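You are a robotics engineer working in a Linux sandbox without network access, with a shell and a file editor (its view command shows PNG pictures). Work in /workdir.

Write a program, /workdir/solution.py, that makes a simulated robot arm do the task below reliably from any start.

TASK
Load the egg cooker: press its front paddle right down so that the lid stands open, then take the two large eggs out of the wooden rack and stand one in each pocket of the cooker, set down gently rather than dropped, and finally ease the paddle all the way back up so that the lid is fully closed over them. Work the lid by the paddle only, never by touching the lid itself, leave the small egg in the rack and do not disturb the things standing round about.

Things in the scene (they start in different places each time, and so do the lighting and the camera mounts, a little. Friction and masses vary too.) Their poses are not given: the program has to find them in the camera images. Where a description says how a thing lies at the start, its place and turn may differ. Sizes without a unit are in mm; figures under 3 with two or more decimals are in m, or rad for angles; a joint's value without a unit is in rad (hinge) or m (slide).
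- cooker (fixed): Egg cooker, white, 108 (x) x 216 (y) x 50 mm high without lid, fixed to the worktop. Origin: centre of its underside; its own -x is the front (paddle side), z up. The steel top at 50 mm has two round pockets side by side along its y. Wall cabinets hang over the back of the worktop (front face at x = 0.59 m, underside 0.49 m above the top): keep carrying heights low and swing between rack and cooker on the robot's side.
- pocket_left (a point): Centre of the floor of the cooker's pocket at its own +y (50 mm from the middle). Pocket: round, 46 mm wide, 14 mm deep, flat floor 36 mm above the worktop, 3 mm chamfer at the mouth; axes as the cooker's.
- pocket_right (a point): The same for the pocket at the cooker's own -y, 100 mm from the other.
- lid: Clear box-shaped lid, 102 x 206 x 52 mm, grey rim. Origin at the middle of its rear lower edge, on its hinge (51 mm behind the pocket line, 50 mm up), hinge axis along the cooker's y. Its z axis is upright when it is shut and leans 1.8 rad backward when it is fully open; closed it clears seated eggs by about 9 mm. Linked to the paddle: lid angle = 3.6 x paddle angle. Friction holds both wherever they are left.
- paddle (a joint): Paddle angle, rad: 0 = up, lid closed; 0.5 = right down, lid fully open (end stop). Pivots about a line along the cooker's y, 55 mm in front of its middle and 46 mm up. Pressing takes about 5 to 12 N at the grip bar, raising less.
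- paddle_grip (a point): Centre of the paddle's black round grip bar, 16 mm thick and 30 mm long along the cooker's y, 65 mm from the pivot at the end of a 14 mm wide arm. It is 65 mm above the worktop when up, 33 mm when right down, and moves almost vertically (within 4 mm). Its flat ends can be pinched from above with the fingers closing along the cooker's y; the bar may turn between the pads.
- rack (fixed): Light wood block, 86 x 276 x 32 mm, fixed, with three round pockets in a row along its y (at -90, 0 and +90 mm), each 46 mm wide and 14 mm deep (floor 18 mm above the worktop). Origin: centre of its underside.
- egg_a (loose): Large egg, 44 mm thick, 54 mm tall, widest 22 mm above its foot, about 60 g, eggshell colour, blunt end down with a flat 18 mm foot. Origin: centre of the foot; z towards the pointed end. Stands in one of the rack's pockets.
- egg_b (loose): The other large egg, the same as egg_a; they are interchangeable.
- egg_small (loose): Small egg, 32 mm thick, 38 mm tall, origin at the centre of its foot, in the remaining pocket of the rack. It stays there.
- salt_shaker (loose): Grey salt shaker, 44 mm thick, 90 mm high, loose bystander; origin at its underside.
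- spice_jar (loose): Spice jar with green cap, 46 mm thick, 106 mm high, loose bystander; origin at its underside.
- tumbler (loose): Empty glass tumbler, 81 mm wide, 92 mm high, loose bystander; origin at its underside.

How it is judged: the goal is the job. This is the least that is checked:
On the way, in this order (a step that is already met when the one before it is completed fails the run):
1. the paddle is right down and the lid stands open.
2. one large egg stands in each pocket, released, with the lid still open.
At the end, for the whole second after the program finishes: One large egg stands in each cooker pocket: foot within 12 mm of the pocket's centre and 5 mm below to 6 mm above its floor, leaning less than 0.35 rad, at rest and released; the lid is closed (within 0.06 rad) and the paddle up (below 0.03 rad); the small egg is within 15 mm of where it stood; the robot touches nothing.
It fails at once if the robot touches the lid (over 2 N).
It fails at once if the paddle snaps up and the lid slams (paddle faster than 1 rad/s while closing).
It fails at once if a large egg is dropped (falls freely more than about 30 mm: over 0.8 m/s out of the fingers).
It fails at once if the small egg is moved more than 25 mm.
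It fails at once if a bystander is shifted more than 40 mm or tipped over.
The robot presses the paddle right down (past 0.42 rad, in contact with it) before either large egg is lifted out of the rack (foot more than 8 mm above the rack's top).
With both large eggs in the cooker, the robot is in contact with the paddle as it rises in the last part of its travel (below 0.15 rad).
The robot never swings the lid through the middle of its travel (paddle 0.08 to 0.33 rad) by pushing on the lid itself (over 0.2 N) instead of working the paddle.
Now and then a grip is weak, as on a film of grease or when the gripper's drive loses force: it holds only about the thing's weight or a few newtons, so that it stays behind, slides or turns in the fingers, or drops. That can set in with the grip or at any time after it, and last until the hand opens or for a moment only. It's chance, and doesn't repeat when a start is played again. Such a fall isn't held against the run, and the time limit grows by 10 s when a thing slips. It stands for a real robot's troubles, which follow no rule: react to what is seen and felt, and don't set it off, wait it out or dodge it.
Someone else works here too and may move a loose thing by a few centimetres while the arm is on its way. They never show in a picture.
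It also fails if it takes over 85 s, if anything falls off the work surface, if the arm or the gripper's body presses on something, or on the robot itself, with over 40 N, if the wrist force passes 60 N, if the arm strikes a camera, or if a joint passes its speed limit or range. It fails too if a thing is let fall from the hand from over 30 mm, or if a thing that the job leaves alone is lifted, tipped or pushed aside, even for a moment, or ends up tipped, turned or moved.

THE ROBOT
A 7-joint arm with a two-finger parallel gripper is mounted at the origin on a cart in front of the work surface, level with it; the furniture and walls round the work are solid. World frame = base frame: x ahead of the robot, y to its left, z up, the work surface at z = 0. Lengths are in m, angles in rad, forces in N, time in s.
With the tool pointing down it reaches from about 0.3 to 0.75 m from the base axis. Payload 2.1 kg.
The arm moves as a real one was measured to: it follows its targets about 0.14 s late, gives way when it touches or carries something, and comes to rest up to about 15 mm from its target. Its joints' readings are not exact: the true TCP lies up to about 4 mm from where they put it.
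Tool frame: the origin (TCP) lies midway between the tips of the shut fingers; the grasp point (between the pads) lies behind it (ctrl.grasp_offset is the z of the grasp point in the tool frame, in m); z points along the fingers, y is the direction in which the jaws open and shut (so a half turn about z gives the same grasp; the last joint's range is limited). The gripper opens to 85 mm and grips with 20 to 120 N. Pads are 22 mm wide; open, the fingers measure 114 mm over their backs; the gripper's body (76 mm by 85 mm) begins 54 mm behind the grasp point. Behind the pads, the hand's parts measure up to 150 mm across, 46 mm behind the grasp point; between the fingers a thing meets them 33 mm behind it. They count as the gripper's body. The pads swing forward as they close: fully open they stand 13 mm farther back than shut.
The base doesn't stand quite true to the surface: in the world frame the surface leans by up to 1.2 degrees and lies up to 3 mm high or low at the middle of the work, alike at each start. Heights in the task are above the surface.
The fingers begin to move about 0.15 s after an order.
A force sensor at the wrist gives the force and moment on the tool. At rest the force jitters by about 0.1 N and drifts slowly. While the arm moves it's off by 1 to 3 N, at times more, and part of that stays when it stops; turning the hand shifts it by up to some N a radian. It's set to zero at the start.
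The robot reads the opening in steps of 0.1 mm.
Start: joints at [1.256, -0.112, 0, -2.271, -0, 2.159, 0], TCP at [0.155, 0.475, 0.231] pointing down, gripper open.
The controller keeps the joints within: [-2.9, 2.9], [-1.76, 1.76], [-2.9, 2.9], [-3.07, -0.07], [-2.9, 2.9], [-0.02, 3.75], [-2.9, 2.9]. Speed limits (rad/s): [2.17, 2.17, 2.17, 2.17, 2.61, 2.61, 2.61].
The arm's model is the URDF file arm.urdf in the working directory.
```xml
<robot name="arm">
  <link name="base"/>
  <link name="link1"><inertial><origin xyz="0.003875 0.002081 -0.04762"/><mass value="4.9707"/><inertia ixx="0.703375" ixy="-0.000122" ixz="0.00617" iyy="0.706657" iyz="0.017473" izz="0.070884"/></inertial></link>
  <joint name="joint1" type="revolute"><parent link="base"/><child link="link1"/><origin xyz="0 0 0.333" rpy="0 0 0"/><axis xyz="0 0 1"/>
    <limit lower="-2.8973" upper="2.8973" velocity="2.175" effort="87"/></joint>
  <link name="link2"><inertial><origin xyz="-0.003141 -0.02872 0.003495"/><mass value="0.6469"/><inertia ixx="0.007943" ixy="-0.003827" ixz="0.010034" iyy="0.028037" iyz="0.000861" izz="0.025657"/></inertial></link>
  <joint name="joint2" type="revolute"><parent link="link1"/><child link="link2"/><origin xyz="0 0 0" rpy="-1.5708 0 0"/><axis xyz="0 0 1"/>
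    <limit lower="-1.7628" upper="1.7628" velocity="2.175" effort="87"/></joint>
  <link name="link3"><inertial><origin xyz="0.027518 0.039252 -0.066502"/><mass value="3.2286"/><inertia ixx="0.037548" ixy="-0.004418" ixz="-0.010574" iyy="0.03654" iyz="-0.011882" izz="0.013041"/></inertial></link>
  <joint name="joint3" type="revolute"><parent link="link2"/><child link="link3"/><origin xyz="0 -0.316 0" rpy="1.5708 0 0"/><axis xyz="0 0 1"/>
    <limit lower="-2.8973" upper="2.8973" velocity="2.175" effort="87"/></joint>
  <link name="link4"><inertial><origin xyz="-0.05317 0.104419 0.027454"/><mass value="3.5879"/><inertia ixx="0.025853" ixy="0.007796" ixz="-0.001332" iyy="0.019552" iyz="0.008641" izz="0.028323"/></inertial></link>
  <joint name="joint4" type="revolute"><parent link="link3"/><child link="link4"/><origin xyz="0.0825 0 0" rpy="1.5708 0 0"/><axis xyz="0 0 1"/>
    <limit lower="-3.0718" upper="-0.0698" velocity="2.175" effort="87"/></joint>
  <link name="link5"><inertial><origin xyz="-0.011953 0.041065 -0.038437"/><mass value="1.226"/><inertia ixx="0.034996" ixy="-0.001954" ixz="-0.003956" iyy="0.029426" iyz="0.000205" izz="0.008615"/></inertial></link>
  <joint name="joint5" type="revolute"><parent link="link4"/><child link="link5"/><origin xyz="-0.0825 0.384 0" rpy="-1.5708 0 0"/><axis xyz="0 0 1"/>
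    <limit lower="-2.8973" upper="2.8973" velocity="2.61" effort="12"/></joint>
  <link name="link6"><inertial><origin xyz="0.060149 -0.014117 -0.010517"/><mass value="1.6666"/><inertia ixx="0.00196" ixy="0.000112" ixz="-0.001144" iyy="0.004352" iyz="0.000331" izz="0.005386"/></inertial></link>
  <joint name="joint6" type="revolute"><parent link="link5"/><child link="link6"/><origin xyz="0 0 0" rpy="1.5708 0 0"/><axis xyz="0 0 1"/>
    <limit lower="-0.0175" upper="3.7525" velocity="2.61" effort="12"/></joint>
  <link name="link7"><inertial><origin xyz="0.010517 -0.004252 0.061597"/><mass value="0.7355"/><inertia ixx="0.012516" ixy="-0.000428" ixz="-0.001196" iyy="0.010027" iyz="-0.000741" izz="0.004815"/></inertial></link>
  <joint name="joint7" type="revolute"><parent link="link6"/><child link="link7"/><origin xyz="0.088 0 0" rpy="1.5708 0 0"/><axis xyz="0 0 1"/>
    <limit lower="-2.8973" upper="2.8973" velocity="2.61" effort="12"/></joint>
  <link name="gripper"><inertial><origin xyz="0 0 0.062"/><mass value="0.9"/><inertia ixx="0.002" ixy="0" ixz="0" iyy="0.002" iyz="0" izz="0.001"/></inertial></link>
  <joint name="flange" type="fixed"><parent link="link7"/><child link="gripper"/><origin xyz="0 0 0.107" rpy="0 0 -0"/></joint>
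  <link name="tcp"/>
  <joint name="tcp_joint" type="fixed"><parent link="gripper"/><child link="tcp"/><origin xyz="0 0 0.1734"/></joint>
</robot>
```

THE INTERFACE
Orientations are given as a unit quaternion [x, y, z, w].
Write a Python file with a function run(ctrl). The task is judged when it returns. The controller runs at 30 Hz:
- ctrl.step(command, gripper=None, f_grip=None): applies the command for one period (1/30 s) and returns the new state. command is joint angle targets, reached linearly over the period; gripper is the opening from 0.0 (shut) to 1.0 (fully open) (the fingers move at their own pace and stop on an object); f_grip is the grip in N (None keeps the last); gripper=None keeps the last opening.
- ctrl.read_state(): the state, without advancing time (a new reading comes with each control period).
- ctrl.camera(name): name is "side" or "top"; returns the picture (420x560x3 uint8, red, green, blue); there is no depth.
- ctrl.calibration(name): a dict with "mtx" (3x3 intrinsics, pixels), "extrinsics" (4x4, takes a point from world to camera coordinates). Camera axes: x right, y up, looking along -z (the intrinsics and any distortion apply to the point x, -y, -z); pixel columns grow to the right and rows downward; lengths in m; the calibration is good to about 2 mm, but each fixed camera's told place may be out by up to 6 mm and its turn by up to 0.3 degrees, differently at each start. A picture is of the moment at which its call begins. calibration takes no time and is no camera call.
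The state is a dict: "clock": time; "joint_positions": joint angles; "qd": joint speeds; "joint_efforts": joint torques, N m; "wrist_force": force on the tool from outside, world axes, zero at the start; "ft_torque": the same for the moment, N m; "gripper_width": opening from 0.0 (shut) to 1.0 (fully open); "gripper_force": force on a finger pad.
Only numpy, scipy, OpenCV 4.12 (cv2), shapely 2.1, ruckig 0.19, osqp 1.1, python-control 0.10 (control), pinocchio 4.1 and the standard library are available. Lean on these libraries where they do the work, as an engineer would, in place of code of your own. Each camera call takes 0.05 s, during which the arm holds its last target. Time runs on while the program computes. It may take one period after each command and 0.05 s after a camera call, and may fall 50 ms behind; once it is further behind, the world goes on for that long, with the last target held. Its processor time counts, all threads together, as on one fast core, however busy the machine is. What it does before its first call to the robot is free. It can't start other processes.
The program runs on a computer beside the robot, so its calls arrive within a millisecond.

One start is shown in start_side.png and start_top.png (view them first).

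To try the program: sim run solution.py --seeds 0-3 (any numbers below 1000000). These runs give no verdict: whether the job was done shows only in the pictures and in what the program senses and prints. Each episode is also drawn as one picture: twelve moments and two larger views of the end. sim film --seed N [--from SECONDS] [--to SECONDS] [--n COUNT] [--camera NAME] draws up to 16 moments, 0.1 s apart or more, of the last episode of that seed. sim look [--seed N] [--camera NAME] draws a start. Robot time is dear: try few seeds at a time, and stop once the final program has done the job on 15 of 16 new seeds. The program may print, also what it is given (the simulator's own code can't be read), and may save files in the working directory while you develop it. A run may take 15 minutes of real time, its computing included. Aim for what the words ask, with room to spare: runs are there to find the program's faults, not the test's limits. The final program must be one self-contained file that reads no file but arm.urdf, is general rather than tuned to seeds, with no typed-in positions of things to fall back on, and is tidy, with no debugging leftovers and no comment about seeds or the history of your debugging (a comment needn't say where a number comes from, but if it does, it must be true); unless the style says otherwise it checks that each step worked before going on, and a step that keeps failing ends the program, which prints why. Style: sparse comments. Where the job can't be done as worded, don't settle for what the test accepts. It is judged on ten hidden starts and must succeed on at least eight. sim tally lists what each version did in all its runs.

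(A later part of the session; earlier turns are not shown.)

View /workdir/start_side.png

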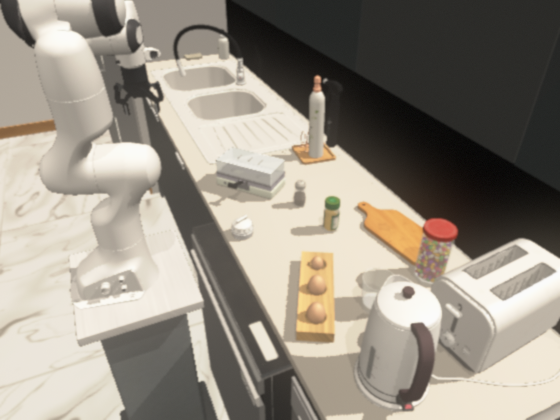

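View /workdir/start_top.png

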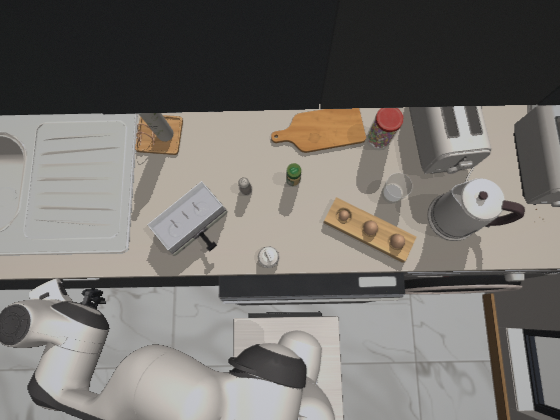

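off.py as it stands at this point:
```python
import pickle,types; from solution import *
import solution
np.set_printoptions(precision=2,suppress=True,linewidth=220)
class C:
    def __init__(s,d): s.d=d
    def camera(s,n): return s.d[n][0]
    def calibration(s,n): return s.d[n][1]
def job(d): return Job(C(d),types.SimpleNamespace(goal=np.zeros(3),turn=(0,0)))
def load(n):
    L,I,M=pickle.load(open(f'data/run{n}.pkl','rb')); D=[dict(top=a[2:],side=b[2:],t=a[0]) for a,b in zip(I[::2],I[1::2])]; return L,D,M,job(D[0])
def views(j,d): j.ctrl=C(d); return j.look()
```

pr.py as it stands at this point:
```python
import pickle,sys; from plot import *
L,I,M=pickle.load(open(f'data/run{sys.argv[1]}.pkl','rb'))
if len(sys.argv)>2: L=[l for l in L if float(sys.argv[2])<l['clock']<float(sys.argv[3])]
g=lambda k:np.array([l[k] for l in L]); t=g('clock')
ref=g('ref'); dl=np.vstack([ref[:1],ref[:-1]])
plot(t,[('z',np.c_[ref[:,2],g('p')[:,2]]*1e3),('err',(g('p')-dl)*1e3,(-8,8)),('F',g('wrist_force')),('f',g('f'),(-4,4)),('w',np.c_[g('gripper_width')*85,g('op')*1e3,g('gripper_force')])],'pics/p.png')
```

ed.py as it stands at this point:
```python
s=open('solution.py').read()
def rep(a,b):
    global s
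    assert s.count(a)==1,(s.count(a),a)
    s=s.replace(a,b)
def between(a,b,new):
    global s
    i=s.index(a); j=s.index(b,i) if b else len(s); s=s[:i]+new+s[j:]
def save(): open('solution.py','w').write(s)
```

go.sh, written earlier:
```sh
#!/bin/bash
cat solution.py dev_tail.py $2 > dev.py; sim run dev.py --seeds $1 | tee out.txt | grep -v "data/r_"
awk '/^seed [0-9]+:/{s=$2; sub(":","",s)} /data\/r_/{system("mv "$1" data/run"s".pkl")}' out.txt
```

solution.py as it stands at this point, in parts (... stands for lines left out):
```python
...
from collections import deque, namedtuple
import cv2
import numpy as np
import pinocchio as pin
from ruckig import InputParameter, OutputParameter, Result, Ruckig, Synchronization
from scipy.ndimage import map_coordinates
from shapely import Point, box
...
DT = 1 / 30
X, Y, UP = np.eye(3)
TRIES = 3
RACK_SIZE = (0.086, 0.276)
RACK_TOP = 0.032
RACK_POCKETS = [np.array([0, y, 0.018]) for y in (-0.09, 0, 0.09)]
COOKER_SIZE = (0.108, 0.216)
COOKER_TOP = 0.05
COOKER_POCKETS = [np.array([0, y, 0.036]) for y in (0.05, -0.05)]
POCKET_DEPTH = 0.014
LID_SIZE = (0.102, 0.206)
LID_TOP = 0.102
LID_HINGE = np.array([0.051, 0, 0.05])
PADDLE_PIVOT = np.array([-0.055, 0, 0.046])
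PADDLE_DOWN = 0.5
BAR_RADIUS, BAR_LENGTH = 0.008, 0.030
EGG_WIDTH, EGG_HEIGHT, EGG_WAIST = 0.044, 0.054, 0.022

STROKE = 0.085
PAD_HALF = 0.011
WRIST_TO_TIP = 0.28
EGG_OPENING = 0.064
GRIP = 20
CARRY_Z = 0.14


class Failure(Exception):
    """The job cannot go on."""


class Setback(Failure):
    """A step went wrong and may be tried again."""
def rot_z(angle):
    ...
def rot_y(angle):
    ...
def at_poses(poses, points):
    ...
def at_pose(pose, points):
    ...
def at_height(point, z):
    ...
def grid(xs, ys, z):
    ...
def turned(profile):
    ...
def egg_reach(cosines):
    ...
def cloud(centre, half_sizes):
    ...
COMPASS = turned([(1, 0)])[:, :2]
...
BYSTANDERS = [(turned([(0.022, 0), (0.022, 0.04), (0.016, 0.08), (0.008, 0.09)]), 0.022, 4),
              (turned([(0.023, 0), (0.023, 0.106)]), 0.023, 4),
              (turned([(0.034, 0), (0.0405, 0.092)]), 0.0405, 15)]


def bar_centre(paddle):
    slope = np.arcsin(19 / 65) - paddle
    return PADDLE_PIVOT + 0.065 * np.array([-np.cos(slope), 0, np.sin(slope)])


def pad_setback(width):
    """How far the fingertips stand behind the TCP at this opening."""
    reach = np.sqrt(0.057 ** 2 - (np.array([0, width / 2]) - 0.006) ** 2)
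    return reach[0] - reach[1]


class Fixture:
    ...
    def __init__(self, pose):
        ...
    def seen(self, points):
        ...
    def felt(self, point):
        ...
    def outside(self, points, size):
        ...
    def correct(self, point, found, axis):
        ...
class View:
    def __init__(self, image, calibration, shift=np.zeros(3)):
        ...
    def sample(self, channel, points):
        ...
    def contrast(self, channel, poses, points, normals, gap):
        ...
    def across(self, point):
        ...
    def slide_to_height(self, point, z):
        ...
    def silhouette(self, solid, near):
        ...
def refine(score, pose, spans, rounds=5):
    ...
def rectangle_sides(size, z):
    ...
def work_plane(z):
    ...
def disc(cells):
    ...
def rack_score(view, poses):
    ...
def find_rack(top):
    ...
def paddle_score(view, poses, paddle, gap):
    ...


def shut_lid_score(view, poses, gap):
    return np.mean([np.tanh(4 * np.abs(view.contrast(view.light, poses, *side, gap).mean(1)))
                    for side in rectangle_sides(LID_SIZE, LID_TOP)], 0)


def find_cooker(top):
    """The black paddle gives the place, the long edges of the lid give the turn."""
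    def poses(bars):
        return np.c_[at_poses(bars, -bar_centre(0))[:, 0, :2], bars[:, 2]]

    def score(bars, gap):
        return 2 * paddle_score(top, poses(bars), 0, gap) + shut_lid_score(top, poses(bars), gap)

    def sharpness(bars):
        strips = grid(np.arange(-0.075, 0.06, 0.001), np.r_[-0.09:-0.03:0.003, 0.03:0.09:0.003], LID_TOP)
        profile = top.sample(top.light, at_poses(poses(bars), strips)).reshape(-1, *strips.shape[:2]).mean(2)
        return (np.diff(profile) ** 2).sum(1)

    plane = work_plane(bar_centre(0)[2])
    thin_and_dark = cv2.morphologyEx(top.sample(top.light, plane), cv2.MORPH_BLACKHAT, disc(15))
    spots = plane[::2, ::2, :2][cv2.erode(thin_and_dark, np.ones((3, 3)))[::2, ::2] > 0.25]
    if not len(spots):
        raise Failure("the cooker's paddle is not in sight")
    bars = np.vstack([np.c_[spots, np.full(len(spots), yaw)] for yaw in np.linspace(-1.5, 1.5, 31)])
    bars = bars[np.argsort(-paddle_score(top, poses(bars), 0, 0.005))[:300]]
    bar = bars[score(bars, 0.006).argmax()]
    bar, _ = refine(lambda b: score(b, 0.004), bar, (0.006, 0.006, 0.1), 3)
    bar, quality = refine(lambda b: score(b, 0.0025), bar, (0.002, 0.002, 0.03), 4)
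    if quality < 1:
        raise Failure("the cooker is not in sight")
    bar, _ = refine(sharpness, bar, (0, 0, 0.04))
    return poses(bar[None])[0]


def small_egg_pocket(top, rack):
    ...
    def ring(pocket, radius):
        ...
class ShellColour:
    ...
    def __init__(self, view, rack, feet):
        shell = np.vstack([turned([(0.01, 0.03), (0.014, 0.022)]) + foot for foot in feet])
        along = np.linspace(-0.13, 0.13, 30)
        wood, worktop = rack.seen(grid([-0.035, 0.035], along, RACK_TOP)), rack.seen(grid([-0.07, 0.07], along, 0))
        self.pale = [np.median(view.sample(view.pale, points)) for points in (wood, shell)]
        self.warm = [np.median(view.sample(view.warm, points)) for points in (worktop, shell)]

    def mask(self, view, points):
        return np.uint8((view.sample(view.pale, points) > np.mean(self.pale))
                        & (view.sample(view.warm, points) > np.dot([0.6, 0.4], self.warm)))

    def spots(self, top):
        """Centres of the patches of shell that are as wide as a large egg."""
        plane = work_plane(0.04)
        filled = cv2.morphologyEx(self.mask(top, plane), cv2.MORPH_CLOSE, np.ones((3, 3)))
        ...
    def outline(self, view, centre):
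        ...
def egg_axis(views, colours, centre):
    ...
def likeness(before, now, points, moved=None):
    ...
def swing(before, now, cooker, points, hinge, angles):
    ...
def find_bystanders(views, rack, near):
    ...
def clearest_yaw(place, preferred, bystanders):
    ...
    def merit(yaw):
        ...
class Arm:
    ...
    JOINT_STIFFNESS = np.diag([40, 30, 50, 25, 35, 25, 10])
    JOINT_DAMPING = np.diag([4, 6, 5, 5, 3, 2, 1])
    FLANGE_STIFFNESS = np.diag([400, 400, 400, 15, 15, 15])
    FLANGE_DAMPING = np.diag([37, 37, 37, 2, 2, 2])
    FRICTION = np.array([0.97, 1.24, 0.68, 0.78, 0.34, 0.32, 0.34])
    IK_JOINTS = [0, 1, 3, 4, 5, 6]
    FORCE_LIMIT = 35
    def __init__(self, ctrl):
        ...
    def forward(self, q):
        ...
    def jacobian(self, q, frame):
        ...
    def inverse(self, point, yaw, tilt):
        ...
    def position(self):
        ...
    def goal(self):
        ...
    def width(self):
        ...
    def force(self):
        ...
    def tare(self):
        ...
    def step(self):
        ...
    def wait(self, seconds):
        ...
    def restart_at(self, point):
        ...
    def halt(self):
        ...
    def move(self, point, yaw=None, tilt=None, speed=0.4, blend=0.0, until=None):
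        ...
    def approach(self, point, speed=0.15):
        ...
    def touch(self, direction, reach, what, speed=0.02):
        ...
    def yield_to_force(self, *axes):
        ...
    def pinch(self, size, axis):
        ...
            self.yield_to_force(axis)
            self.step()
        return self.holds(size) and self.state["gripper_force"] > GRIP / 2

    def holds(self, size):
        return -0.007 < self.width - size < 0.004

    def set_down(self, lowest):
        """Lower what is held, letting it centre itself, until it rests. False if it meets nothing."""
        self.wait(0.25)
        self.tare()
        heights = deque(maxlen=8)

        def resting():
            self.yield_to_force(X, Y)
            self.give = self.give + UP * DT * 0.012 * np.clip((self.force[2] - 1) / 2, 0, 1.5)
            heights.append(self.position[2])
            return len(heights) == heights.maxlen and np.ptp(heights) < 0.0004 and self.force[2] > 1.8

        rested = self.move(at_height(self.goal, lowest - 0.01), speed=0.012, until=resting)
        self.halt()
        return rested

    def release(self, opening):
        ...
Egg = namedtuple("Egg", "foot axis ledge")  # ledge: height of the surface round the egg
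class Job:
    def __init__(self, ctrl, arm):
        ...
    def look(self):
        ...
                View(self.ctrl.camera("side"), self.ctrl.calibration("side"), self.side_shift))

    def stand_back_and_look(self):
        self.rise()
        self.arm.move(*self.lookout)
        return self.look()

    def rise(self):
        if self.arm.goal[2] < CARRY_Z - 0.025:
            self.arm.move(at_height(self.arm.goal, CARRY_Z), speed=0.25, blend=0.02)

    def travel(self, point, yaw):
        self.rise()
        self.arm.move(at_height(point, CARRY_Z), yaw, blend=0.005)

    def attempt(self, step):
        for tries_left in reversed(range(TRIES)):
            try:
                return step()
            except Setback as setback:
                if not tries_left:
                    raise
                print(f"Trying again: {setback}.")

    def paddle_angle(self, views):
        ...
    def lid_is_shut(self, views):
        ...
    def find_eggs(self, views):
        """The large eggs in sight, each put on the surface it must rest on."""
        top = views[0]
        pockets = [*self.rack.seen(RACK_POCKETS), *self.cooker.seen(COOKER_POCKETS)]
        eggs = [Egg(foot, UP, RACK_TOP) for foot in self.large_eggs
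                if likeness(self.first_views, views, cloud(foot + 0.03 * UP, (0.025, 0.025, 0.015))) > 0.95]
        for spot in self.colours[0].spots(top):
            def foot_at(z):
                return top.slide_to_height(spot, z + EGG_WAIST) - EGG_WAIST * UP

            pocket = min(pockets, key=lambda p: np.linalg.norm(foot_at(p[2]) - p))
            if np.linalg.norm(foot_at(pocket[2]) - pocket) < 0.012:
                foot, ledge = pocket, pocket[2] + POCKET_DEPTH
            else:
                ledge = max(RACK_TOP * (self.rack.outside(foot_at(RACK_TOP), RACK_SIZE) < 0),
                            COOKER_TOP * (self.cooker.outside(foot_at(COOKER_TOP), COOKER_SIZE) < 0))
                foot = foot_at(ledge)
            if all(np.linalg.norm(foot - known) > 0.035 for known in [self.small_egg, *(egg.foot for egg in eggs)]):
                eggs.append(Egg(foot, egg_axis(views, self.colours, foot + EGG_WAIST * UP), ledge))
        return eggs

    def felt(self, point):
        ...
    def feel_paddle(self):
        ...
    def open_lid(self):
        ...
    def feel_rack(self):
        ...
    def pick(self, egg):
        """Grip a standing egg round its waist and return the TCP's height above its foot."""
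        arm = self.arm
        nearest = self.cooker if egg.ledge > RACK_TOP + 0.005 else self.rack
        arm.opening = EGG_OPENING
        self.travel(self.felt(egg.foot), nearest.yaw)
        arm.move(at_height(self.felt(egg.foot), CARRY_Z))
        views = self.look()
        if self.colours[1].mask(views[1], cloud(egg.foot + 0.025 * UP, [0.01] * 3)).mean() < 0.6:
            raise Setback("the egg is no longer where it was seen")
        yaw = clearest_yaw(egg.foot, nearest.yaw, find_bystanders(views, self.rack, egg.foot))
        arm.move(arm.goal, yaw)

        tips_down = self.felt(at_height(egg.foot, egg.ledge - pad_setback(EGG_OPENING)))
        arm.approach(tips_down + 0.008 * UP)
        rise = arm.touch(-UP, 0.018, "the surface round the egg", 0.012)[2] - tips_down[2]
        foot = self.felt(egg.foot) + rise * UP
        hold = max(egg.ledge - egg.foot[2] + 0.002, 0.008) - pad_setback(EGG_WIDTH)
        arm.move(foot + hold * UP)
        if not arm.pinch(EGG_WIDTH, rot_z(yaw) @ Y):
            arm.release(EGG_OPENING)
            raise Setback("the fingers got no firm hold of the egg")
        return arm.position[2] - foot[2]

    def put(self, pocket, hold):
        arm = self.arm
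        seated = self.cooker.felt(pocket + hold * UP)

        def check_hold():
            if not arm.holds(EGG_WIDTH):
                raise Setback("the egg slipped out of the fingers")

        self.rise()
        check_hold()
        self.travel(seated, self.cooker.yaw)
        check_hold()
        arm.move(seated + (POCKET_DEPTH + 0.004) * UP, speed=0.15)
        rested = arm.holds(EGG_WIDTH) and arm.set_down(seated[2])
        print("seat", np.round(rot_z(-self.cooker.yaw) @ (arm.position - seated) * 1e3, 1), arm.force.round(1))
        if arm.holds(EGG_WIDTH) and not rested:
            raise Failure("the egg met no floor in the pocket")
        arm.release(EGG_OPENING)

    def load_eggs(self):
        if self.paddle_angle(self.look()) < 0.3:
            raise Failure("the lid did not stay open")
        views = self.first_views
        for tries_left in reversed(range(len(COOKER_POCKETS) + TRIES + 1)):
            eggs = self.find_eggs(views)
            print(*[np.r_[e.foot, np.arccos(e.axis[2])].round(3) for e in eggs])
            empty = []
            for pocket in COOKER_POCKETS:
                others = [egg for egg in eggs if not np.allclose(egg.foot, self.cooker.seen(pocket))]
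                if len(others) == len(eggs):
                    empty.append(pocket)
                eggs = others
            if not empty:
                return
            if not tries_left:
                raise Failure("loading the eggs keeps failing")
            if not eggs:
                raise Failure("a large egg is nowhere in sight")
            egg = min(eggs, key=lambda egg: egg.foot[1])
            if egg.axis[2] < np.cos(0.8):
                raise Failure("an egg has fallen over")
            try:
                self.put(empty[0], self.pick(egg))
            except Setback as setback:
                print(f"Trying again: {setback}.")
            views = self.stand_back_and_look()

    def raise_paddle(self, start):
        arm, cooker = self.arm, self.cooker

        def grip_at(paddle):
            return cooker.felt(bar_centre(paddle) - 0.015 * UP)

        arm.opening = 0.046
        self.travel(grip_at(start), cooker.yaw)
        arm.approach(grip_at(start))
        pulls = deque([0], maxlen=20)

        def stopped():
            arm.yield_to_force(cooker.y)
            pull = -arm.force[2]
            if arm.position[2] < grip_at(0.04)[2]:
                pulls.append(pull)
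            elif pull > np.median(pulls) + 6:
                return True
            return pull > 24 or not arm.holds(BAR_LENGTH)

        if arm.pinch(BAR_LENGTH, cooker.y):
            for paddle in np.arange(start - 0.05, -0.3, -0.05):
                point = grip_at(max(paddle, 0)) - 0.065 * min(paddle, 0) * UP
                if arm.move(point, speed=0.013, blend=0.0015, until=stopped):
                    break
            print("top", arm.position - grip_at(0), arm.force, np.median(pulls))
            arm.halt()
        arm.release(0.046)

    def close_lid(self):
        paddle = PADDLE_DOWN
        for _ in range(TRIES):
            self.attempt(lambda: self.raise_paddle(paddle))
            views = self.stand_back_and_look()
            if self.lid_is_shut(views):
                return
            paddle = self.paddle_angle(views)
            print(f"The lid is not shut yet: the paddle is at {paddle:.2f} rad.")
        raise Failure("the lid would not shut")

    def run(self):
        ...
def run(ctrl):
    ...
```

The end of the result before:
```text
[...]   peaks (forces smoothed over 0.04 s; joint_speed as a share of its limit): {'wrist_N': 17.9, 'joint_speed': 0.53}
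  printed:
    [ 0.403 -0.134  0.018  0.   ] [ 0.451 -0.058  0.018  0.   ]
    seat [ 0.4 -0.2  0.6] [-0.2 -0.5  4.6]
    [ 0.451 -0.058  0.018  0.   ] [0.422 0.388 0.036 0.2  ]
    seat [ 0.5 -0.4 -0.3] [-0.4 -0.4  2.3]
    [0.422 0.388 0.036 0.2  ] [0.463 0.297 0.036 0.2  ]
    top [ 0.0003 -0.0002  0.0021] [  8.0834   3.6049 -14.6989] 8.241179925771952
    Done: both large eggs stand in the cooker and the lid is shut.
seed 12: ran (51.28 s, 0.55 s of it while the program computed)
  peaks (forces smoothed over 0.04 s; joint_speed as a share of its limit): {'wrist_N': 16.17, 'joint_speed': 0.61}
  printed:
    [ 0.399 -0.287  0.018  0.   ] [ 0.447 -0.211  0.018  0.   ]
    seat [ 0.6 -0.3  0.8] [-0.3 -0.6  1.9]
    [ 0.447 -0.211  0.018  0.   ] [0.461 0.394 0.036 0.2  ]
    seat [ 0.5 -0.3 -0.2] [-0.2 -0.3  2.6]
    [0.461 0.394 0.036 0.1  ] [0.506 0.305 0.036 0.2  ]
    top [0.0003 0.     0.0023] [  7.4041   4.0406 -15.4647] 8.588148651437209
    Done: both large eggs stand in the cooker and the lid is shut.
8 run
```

```bash
cd /workdir; cat > t7.py <<'E'
from off import *
T=[]
for n in (0,1,2,3,5,6,7,8,9,10,11,12):
    L,D,M,j=load(n);V=views(j,D[2]);o=[]
    for h in((.013,.02,.013),(.02,.025,.02)):
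      for k in(slice(0,1),slice(1,2),slice(0,2)): o.append(np.array(swing(j.first_views[k],V[k],j.cooker,cloud(bar_centre(0),h),PADDLE_PIVOT,-np.linspace(0,.6,31))))
    S=[];A=np.arange(1.5,2.,.02)
    for a in A:
        R=rot_y(a);p=LID_HINGE+R@(-.102*X)+np.outer(np.linspace(-.09,.09,30),Y);v=V[0]
        f=lambda d:v.sample(v.light,j.cooker.seen(p+d*R@UP)).mean();S.append(min(f(.007),f(-.007))-f(0))
    print(n,*o,'rim %.2f %.2f'%(A[np.argmax(S)],max(S)),np.array(swing(j.first_views,V,j.cooker,cloud([-.03,0,.085],(.03,.1,.025)),LID_HINGE,np.arange(0,.4,.01))),np.array(swing(j.first_views,views(j,D[-1]),j.cooker,cloud([-.03,0,.085],(.03,.1,.025)),LID_HINGE,np.arange(0,.4,.01))),M['co']*1e3,M['ro']*1e3,M['shift']*1e3)
    if n in(6,9): T.append(np.hstack([D[0]['top'][0],D[2]['top'][0],D[2]['side'][0]]))
cv2.imwrite('pics/a.png',np.vstack(T)[...,::-1])
E
python t7.py; python pr.py 5 24 62
```

View /workdir/pics/a.png

View /workdir/pics/p.png

```text
0 [0.3  0.83] [0.5 0.7] [0.48 0.73] [0.24 0.81] [0.44 0.57] [0.42 0.66] rim 1.82 0.31 [0.   0.26] [0.   0.59] [-8.07 -1.23  2.8 ] [-6.11 -1.94 -0.1 ] [-9.37 -1.88  0.  ]
1 [0.3  0.87] [0.46 0.72] [0.44 0.77] [0.24 0.88] [0.4  0.61] [0.38 0.73] rim 1.82 0.19 [0.   0.15] [0.   0.24] [ 1.01 -6.9   2.14] [ 3.68 -8.21 -1.34] [  3.75 -15.38   0.  ]
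2 [0.32 0.74] [0.44 0.77] [0.44 0.74] [0.26 0.71] [0.38 0.68] [0.38 0.68] rim 1.84 0.24 [0.   0.25] [0.09 0.77] [-7.9  -2.03  2.9 ] [-8.26 -1.8  -0.34] [-1.5   3.75  0.  ]
3 [0.28 0.88] [0.44 0.65] [0.44 0.74] [0.22 0.88] [0.38 0.55] [0.36 0.69] rim 1.82 0.05 [0.   0.15] [0.07 0.56] [-3.8   5.78  2.1 ] [-2.61  5.06 -0.69] [-0.75 -0.38  0.  ]
5 [0.32 0.86] [0.48 0.03] [0.46 0.42] [0.24 0.87] [0.6  0.08] [0.4  0.44] rim 1.82 0.21 [0.   0.16] [0. 1.] [-1.6   1.53  2.27] [ 0.81 -0.08  0.  ] [ 0.   -0.37  0.  ]
6 [0.36 0.85] [0.46 0.69] [0.44 0.76] [0.32 0.86] [0.4 0.6] [0.38 0.73] rim 1.84 0.17 [0.   0.35] [0.   0.35] [-2.43  2.14  2.79] [-3.56  2.73  0.  ] [2.25 4.88 0.  ]
7 [0.32 0.87] [0.48 0.24] [0.38 0.54] [0.24 0.89] [0.4  0.29] [0.28 0.58] rim 1.84 0.19 [0.   0.41] [0. 1.] [-3.9   0.8   2.76] [-3.84  0.78  0.  ] [-7.5  1.5  0. ]
8 [0.3  0.88] [0.46 0.61] [0.44 0.72] [0.24 0.89] [0.38 0.44] [0.38 0.65] rim 1.84 0.23 [0.   0.14] [0. 1.] [-2.19  2.57  2.52] [-0.95  1.94  0.  ] [-0.38 -7.87  0.  ]
9 [0.32 0.87] [ 0.   -0.07] [0.24 0.33] [0.28 0.88] [ 0.   -0.05] [0.   0.32] rim 1.82 0.23 [0.   0.34] [0.   0.34] [-10.22  -2.21   2.54] [-8.77 -2.64  0.  ] [-13.87  -0.38   0.  ]
10 [0.28 0.89] [0.5  0.25] [0.48 0.53] [0.24 0.89] [0.52 0.22] [0.46 0.5 ] rim 1.84 0.13 [0.   0.28] [0.   0.99] [-2.21 -1.44  2.6 ] [-0.51 -1.98  0.  ] [-1.87  4.5   0.  ]
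11 [0.32 0.78] [0.38 0.47] [0.36 0.62] [0.26 0.78] [0.  0.5] [0.28 0.6 ] rim 1.82 0.34 [0.   0.14] [0. 1.] [4.16 0.84 2.9 ] [4.79 0.45 0.  ] [9.38 4.12 0.  ]
12 [0.32 0.88] [0.48 0.58] [0.46 0.71] [0.26 0.88] [0.42 0.44] [0.4  0.64] rim 1.84 0.18 [0.   0.21] [0.   0.99] [-3.54 -3.12  2.8 ] [-1.48 -4.43  0.  ] [-5.63 -2.62  0.  ]
```

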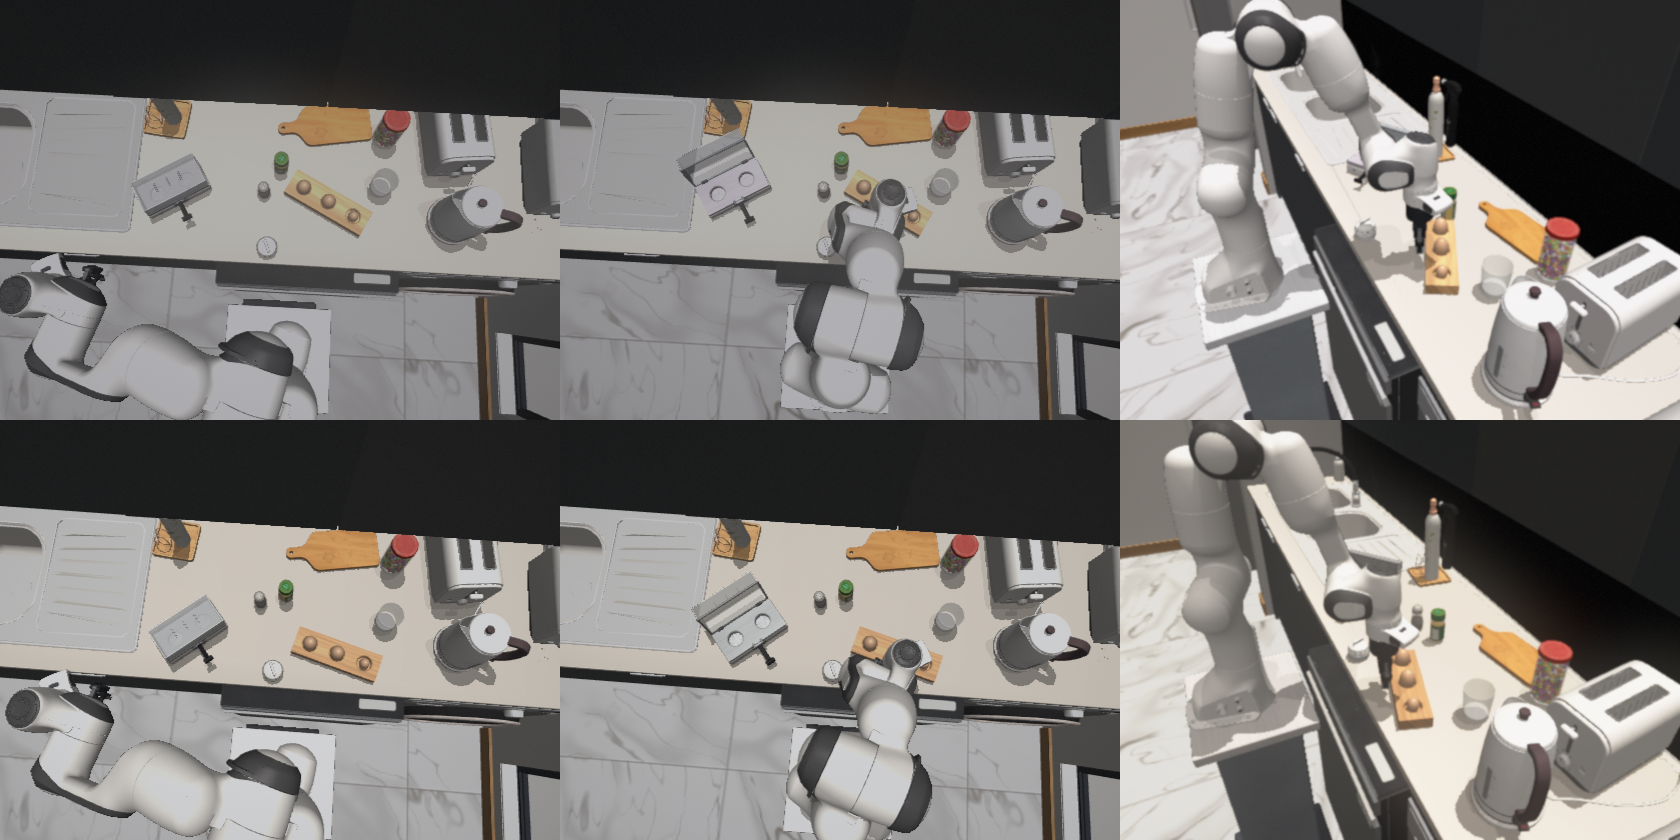

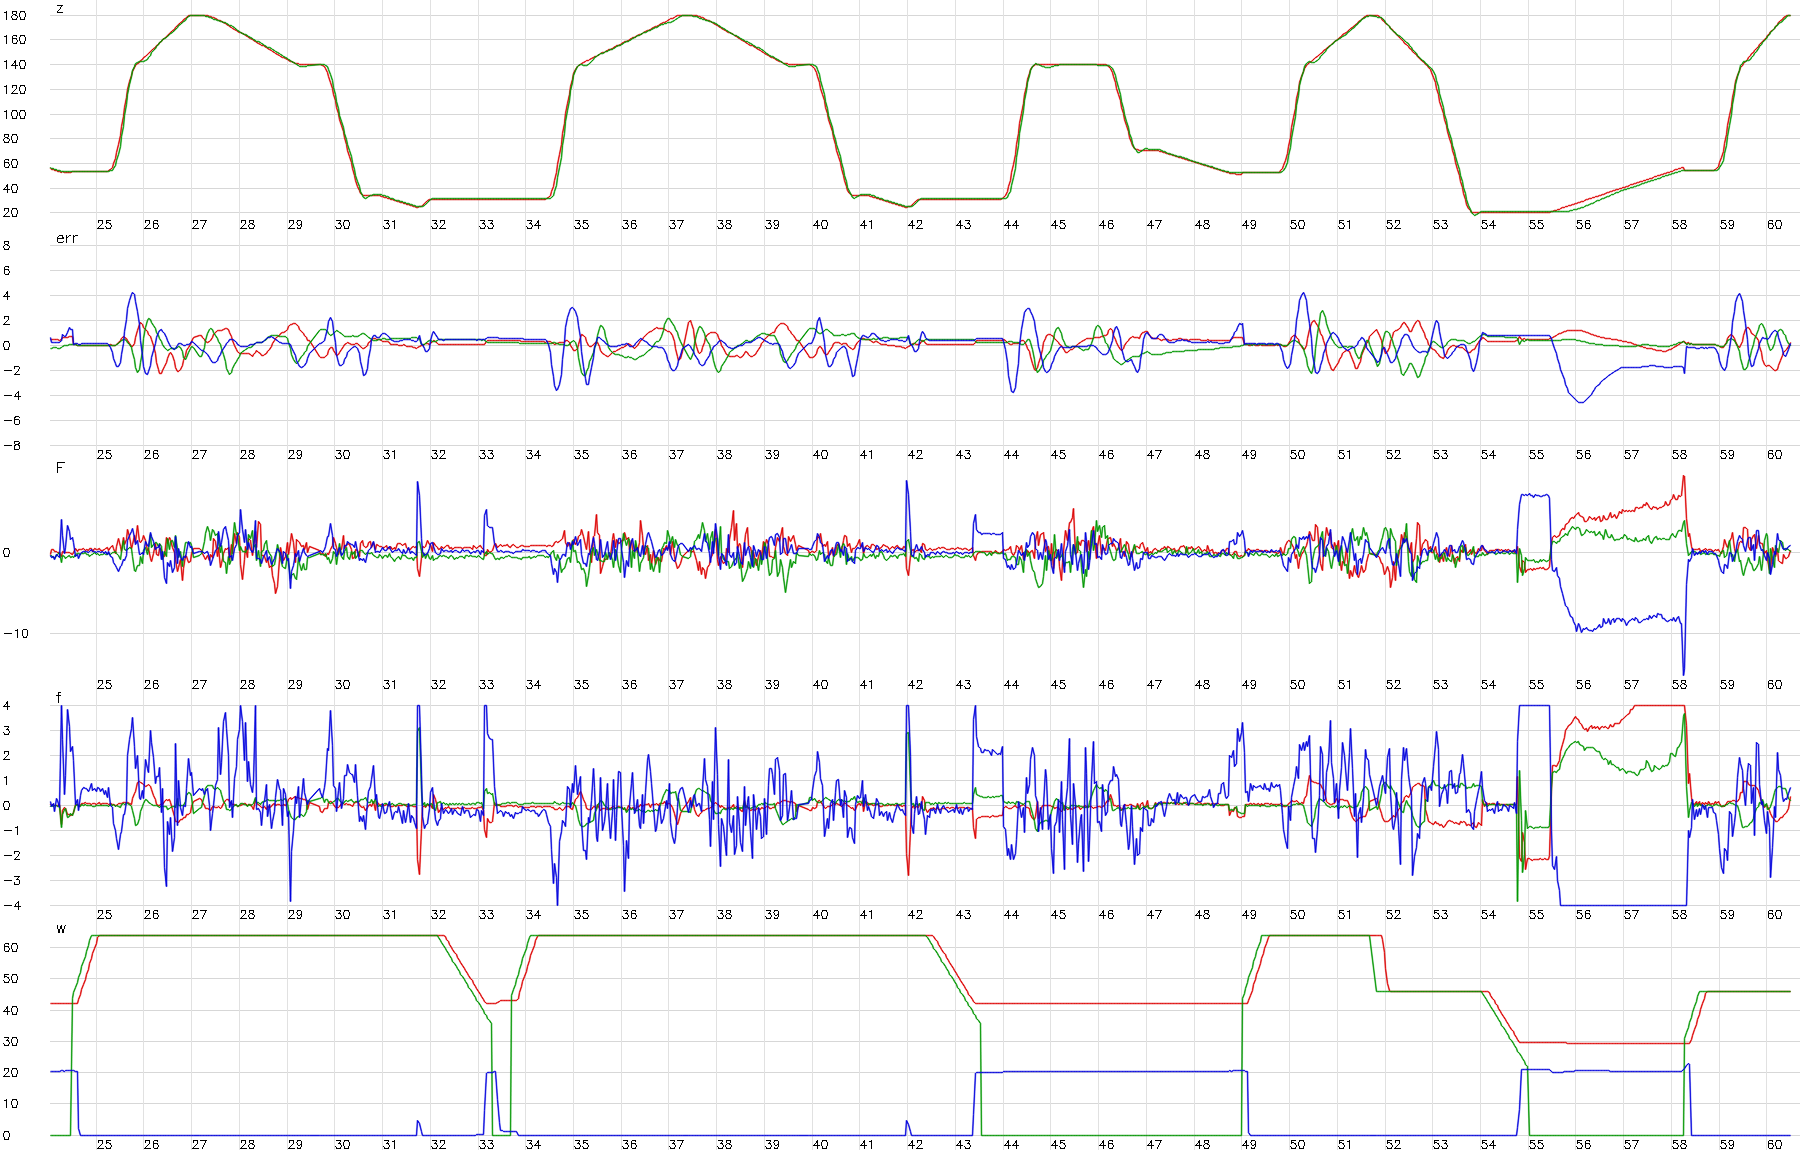

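```bash
cd /workdir; python - <<'E'
from ed import *
rep('''
    def mask(self, view, points):
''','''        self.darkest = np.median(view.sample(view.light, shell)) - 0.85

    def mask(self, view, points):
''')
rep('''np.dot([0.6, 0.4], self.warm)))''','''np.dot([0.6, 0.4], self.warm))
                        & (view.sample(view.light, points) > self.darkest))''')
rep('''def find_cooker''','''def open_rim(top, cooker):
    """How much the rim of a fully open lid stands out as a dark line."""
    def darkness(angle):
        rim = LID_HINGE - LID_SIZE[0] * rot_y(angle) @ X + np.outer(np.linspace(-0.09, 0.09, 30), Y)
        return sum(weight * top.sample(top.light, cooker.seen(rim + step * rot_y(angle) @ UP)).mean()
                   for step, weight in ((-0.007, 0.5), (0, -1), (0.007, 0.5)))

    return max(darkness(angle) for angle in LID_OPEN + np.linspace(-0.1, 0.1, 11))


def find_cooker''')
rep("PADDLE_PIVOT = ","LID_OPEN = 1.8\nPADDLE_PIVOT = ")
rep("if self.paddle_angle(self.look()) < 0.3:","if open_rim(self.look()[0], self.cooker) < 0.08:")
rep('''def pad_setback''','''def above(point):
    """The carrying height over a point, lower where the wrist would near the wall cabinets."""
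    return at_height(point, np.interp(point[0], [CABINET_X - 0.085, CABINET_X - 0.06], [CARRY_Z, CARRY_Z - 0.025]))


def within_reach(point):
    return 0.3 < np.hypot(*point[:2]) < 0.72 and point[0] < CABINET_X + 0.03


def pad_setback''')
rep("\nSTROKE =","CABINET_X = 0.59\n\nSTROKE =")
rep("CARRY_Z = 0.14\n","CARRY_Z = 0.14\nSWING_RADIUS = 0.39\n")
between("    def rise(self)","    def attempt",'''    def rise(self, until=None):
        goal = self.arm.goal
        return goal[2] < above(goal)[2] - 0.015 and self.arm.move(above(goal), speed=0.25, blend=0.012, until=until)

    def travel(self, point, yaw, blend=0.005):
        self.rise()
        self.arm.move(above(point), yaw, blend=blend)

''')
rep('''        self.travel(self.felt(egg.foot), nearest.yaw)
        arm.move(at_height(self.felt(egg.foot), CARRY_Z))
''','''        self.travel(self.felt(egg.foot), nearest.yaw, blend=0)
''')
rep("            if all(np.linalg.norm(foot - known) > 0.035 for known in [self.small_egg, *(egg.foot for egg in eggs)]):",
'''            known = [self.small_egg, *(egg.foot for egg in eggs)]
            if within_reach(foot) and np.linalg.norm(known - foot, axis=1).min() > 0.035:''')
rep("a large egg is nowhere in sight","a large egg is nowhere to be seen within reach")
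rep('''        if not arm.pinch(EGG_WIDTH, rot_z(yaw) @ Y):
            arm.release(EGG_OPENING)
            raise Setback("the fingers got no firm hold of the egg")
        return''','''        self.attempt(lambda: arm.pinch(EGG_WIDTH, "the egg"))
        return''')
between("    def pinch","    def set_down",'''    def pinch(self, size, what):
        """Close slowly on a thing, centring on it."""
        opening, axis = self.opening, rot_z(self.turn[0]) @ Y
        self.wait(0.1)
        self.tare()
        while self.opening > size - 0.008:
            self.opening -= 0.025 * DT
            self.yield_to_force(axis)
            self.step()
        self.opening = 0
        for _ in range(10):
            self.yield_to_force(axis)
            self.step()
        if not self.holds_firmly(size):
            self.release(opening)
            raise Setback(f"the fingers got no firm hold of {what}")

    def holds(self, size):
        return -0.007 < self.width - size < 0.004

    def holds_firmly(self, size):
        return self.holds(size) and self.state["gripper_force"] > GRIP / 2

''')
between("    def put(self","    def load_eggs",'''    def lower(self, seated):
        """Set the held egg down where the TCP should come to rest at seated, and let go."""
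        arm = self.arm
        if arm.holds(EGG_WIDTH):
            arm.move(at_height(seated, min(arm.goal[2], seated[2] + POCKET_DEPTH + 0.006)), speed=0.15)
        rested = arm.holds(EGG_WIDTH) and arm.set_down(seated[2])
        print("seat", np.round(rot_z(-self.cooker.yaw) @ (arm.position - seated) * 1e3, 1), arm.force.round(1))
        if not arm.holds(EGG_WIDTH):
            raise Setback("the egg slipped out of the fingers")
        if not rested:
            raise Failure("the egg met no floor")
        arm.release(EGG_OPENING)

    def put(self, pocket, hold):
        arm = self.arm
        source, seated = arm.goal, self.cooker.felt(pocket + hold * UP)
        if self.rise(until=lambda: not arm.holds_firmly(EGG_WIDTH)):
            self.lower(source)
            raise Setback("the grip went weak, so the egg was put back")
        halfway = at_height(source + seated, 0) / 2
        arm.move(above(halfway * min(1, SWING_RADIUS / np.linalg.norm(halfway))), self.cooker.yaw, blend=0.08)
        self.travel(seated, self.cooker.yaw, blend=0.002)
        self.lower(seated)

''')
between("            return pull > 24 or","    def close_lid",'''            return pull > 24 or not arm.holds_firmly(BAR_LENGTH)

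        self.attempt(lambda: arm.pinch(BAR_LENGTH, "the paddle's bar"))
        for paddle in np.arange(start - 0.05, -0.3, -0.05):
            point = grip_at(max(paddle, 0)) - PADDLE_LENGTH * min(paddle, 0) * UP
            if arm.move(point, speed=0.013, blend=0.0015, until=stopped):
                break
        print("top", arm.position - grip_at(0), arm.force, np.median(pulls))
        arm.halt()
        arm.release(BAR_OPENING)

''')
rep("arm.opening = 0.046","arm.opening = BAR_OPENING")
rep("EGG_OPENING = 0.064\n","EGG_OPENING, BAR_OPENING = 0.064, 0.046\n")
rep("PADDLE_DOWN = 0.5","PADDLE_LENGTH = 0.065\nPADDLE_DOWN = 0.5")
rep("PADDLE_PIVOT + 0.065 *","PADDLE_PIVOT + PADDLE_LENGTH *")
rep("np.arcsin(19 / 65)","np.arcsin((BAR_HEIGHT - PADDLE_PIVOT[2]) / PADDLE_LENGTH)")
rep("BAR_RADIUS, BAR_LENGTH = 0.008, 0.030","BAR_RADIUS, BAR_LENGTH, BAR_HEIGHT = 0.008, 0.030, 0.065")
rep('''                if not tries_left:
                    raise
''','''                if not tries_left:
                    raise Failure(f"{setback}, {TRIES} times over") from None
''')
save()
E
cat > t8.py <<'E'
from off import *
for n in (0,1,2,3,5,6,7,8,9,10,11,12):
    L,D,M,j=load(n);print(n,'%.2f %.2f'%(open_rim(views(j,D[2])[0],j.cooker),open_rim(j.first_views[0],j.cooker)),[len(j.find_eggs(views(j,d))) for d in D],len(j.colours[0].spots(j.first_views[0])),np.array([[j.colours[1].mask(views(j,d)[1],cloud(f+.025*UP,[.01]*3)).mean() for d in D[2:7]] for f in j.large_eggs]).ravel())
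E
python t8.py
cat > inject.py <<'E'

_run2=run
def run(ctrl):
    import os
    st=Arm.step; S=dict(done=False,n=0,t0=None)
    mode=next(k for k in range(99) if not os.path.exists(f'data/lock{k}') and not open(f'data/lock{k}','x').close())
    delay=[float(x) for x in open('delays.txt').read().split()][mode]; print('inject',delay)
    def step(a):
        size=BAR_LENGTH if delay<0 else EGG_WIDTH
        if S['t0'] is None and a.opening==0 and a.holds_firmly(size): S['t0']=a.state['clock']
        if not S['done'] and S['t0'] and a.state['clock']>S['t0']+abs(delay):
            o=a.opening; a.opening=size+.002; st(a); a.opening=o; S['n']+=1; S['done']=S['n']>5
        else: st(a)
    Arm.step=step; _run2(ctrl)
E
echo 0.5 1.3 1.9 3.0 > delays.txt; rm -f data/lock*; ./go.sh 20-23 inject.py | grep -v drawn
cat > last.py <<'E'
import sys; from off import *
T=[]
for n in sys.argv[2:]:
    L,D,M,j=load(n);d=D[min(int(sys.argv[1]),len(D)-1)]
    T.append(np.hstack([cv2.resize(d['top'][0][120:290,110:440],None,fx=2,fy=2,interpolation=2),cv2.resize(d['side'][0][130:330,200:360],None,fx=1.7,fy=1.7,interpolation=2)]));cv2.putText(T[-1],n,(5,20),0,.7,(255,0,0))
T+=[T[0]*0]*(len(T)%2)
cv2.imwrite('pics/a.png',np.vstack([np.hstack(T[i:i+2]) for i in range(0,len(T),2)])[...,::-1])
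E
python last.py 4 20 21 22 23
```

View /workdir/pics/a.png

```text
0 0.35 0.00 [2, 2, 0, 1, 1, 0, 2, 0, 0] 2 [1. 0. 0. 0. 0. 1. 1. 1. 0. 0.]
1 0.27 0.00 [2, 2, 1, 1, 1] 2 [1.   0.   0.   0.48 1.   1.  ]
2 0.32 0.00 [2, 2, 0, 1, 1, 0, 2, 0, 0] 2 [1. 0. 0. 0. 0. 1. 1. 1. 0. 0.]
3 0.16 0.00 [2, 2, 1, 1, 1, 0, 2, 0, 0] 2 [1. 0. 0. 0. 0. 0. 1. 1. 0. 0.]
5 0.28 0.00 [2, 2, 0, 0, 2, 1, 2, 1, 2, 0] 2 [1.   1.   0.   0.   0.   1.   0.24 1.   1.   1.  ]
6 0.22 0.01 [2, 2, 1] 3 [1. 1.]
7 0.30 0.00 [2, 2, 1, 1, 2, 1, 2, 0] 2 [1. 1. 0. 0. 0. 1. 1. 1. 1. 0.]
8 0.27 0.00 [2, 2, 1, 1, 2, 1, 2, 0] 2 [1.   1.   0.   0.   0.   1.   0.33 1.   1.   0.  ]
9 0.28 0.00 [2, 2, 1] 2 [1. 1.]
10 0.16 0.00 [2, 2, 1, 1, 2, 1, 2, 0] 2 [1. 1. 0. 0. 0. 1. 1. 1. 1. 0.]
11 0.44 0.00 [2, 2, 1, 0, 2, 1, 2, 0] 2 [1.   1.   0.   0.   0.   1.   0.84 1.   1.   0.  ]
12 0.29 0.00 [2, 2, 0, 0, 2, 1, 2, 0] 2 [1.   1.   0.   0.   0.   1.   0.22 1.   1.   0.  ]
seed 20: ran (26.47 s, 0.33 s of it while the program computed)
  peaks (forces smoothed over 0.04 s; joint_speed as a share of its limit): {'wrist_N': 13.37, 'joint_speed': 0.57}
  printed:
    inject 1.9
    [ 0.368 -0.29   0.018  0.   ] [ 0.413 -0.115  0.018  0.   ]
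    Trying again: the fingers got no firm hold of the egg.
    Trying again: the fingers got no firm hold of the egg.
    Stopped: the fingers got no firm hold of the egg, 3 times over.
seed 21: ran (39.08 s, 0.51 s of it while the program computed)
  peaks (forces smoothed over 0.04 s; joint_speed as a share of its limit): {'wrist_N': 12.75, 'joint_speed': 0.55}
  printed:
    inject 3.0
    [ 0.455 -0.173  0.018  0.   ] [ 0.503 -0.097  0.018  0.   ]
    seat [ 1.8  0.1 22.6] [-0.2 -0.1  2.3]
    Trying again: the egg slipped out of the fingers.
    [ 0.503 -0.097  0.018  0.   ]
    seat [ 0.5 -0.1  0.5] [-0.3 -0.3  2.5]
    [0.471 0.35  0.036 0.3  ]
    Stopped: a large egg is nowhere to be seen within reach.
seed 22: ran (37.86 s, 0.39 s of it while the program computed)
  peaks (forces smoothed over 0.04 s; joint_speed as a share of its limit): {'wrist_N': 12.86, 'joint_speed': 0.58}
  printed:
    inject 1.3
    [ 0.403 -0.22   0.018  0.   ] [ 0.459 -0.049  0.018  0.   ]
    seat [-1.1 -0.1 85.9] [ 0.2  0.5 -1.8]
    Trying again: the egg slipped out of the fingers.
    [ 0.459 -0.049  0.018  0.   ] [ 0.364 -0.01   0.     1.3  ]
    seat [ 0.4 -0.3  1. ] [-0.2 -0.3  2.9]
    [ 0.364 -0.009  0.     1.4  ] [0.436 0.362 0.036 0.2  ]
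    Stopped: an egg has fallen over.
seed 23: ran (21.27 s, 0.3 s of it while the program computed)
  peaks (forces smoothed over 0.04 s; joint_speed as a share of its limit): {'wrist_N': 25.16, 'joint_speed': 0.53}
  printed:
    inject 0.5
    [ 0.413 -0.179  0.018  0.   ] [ 0.459 -0.101  0.018  0.   ]
    Stopped: the hand ran into something.
4 run
```

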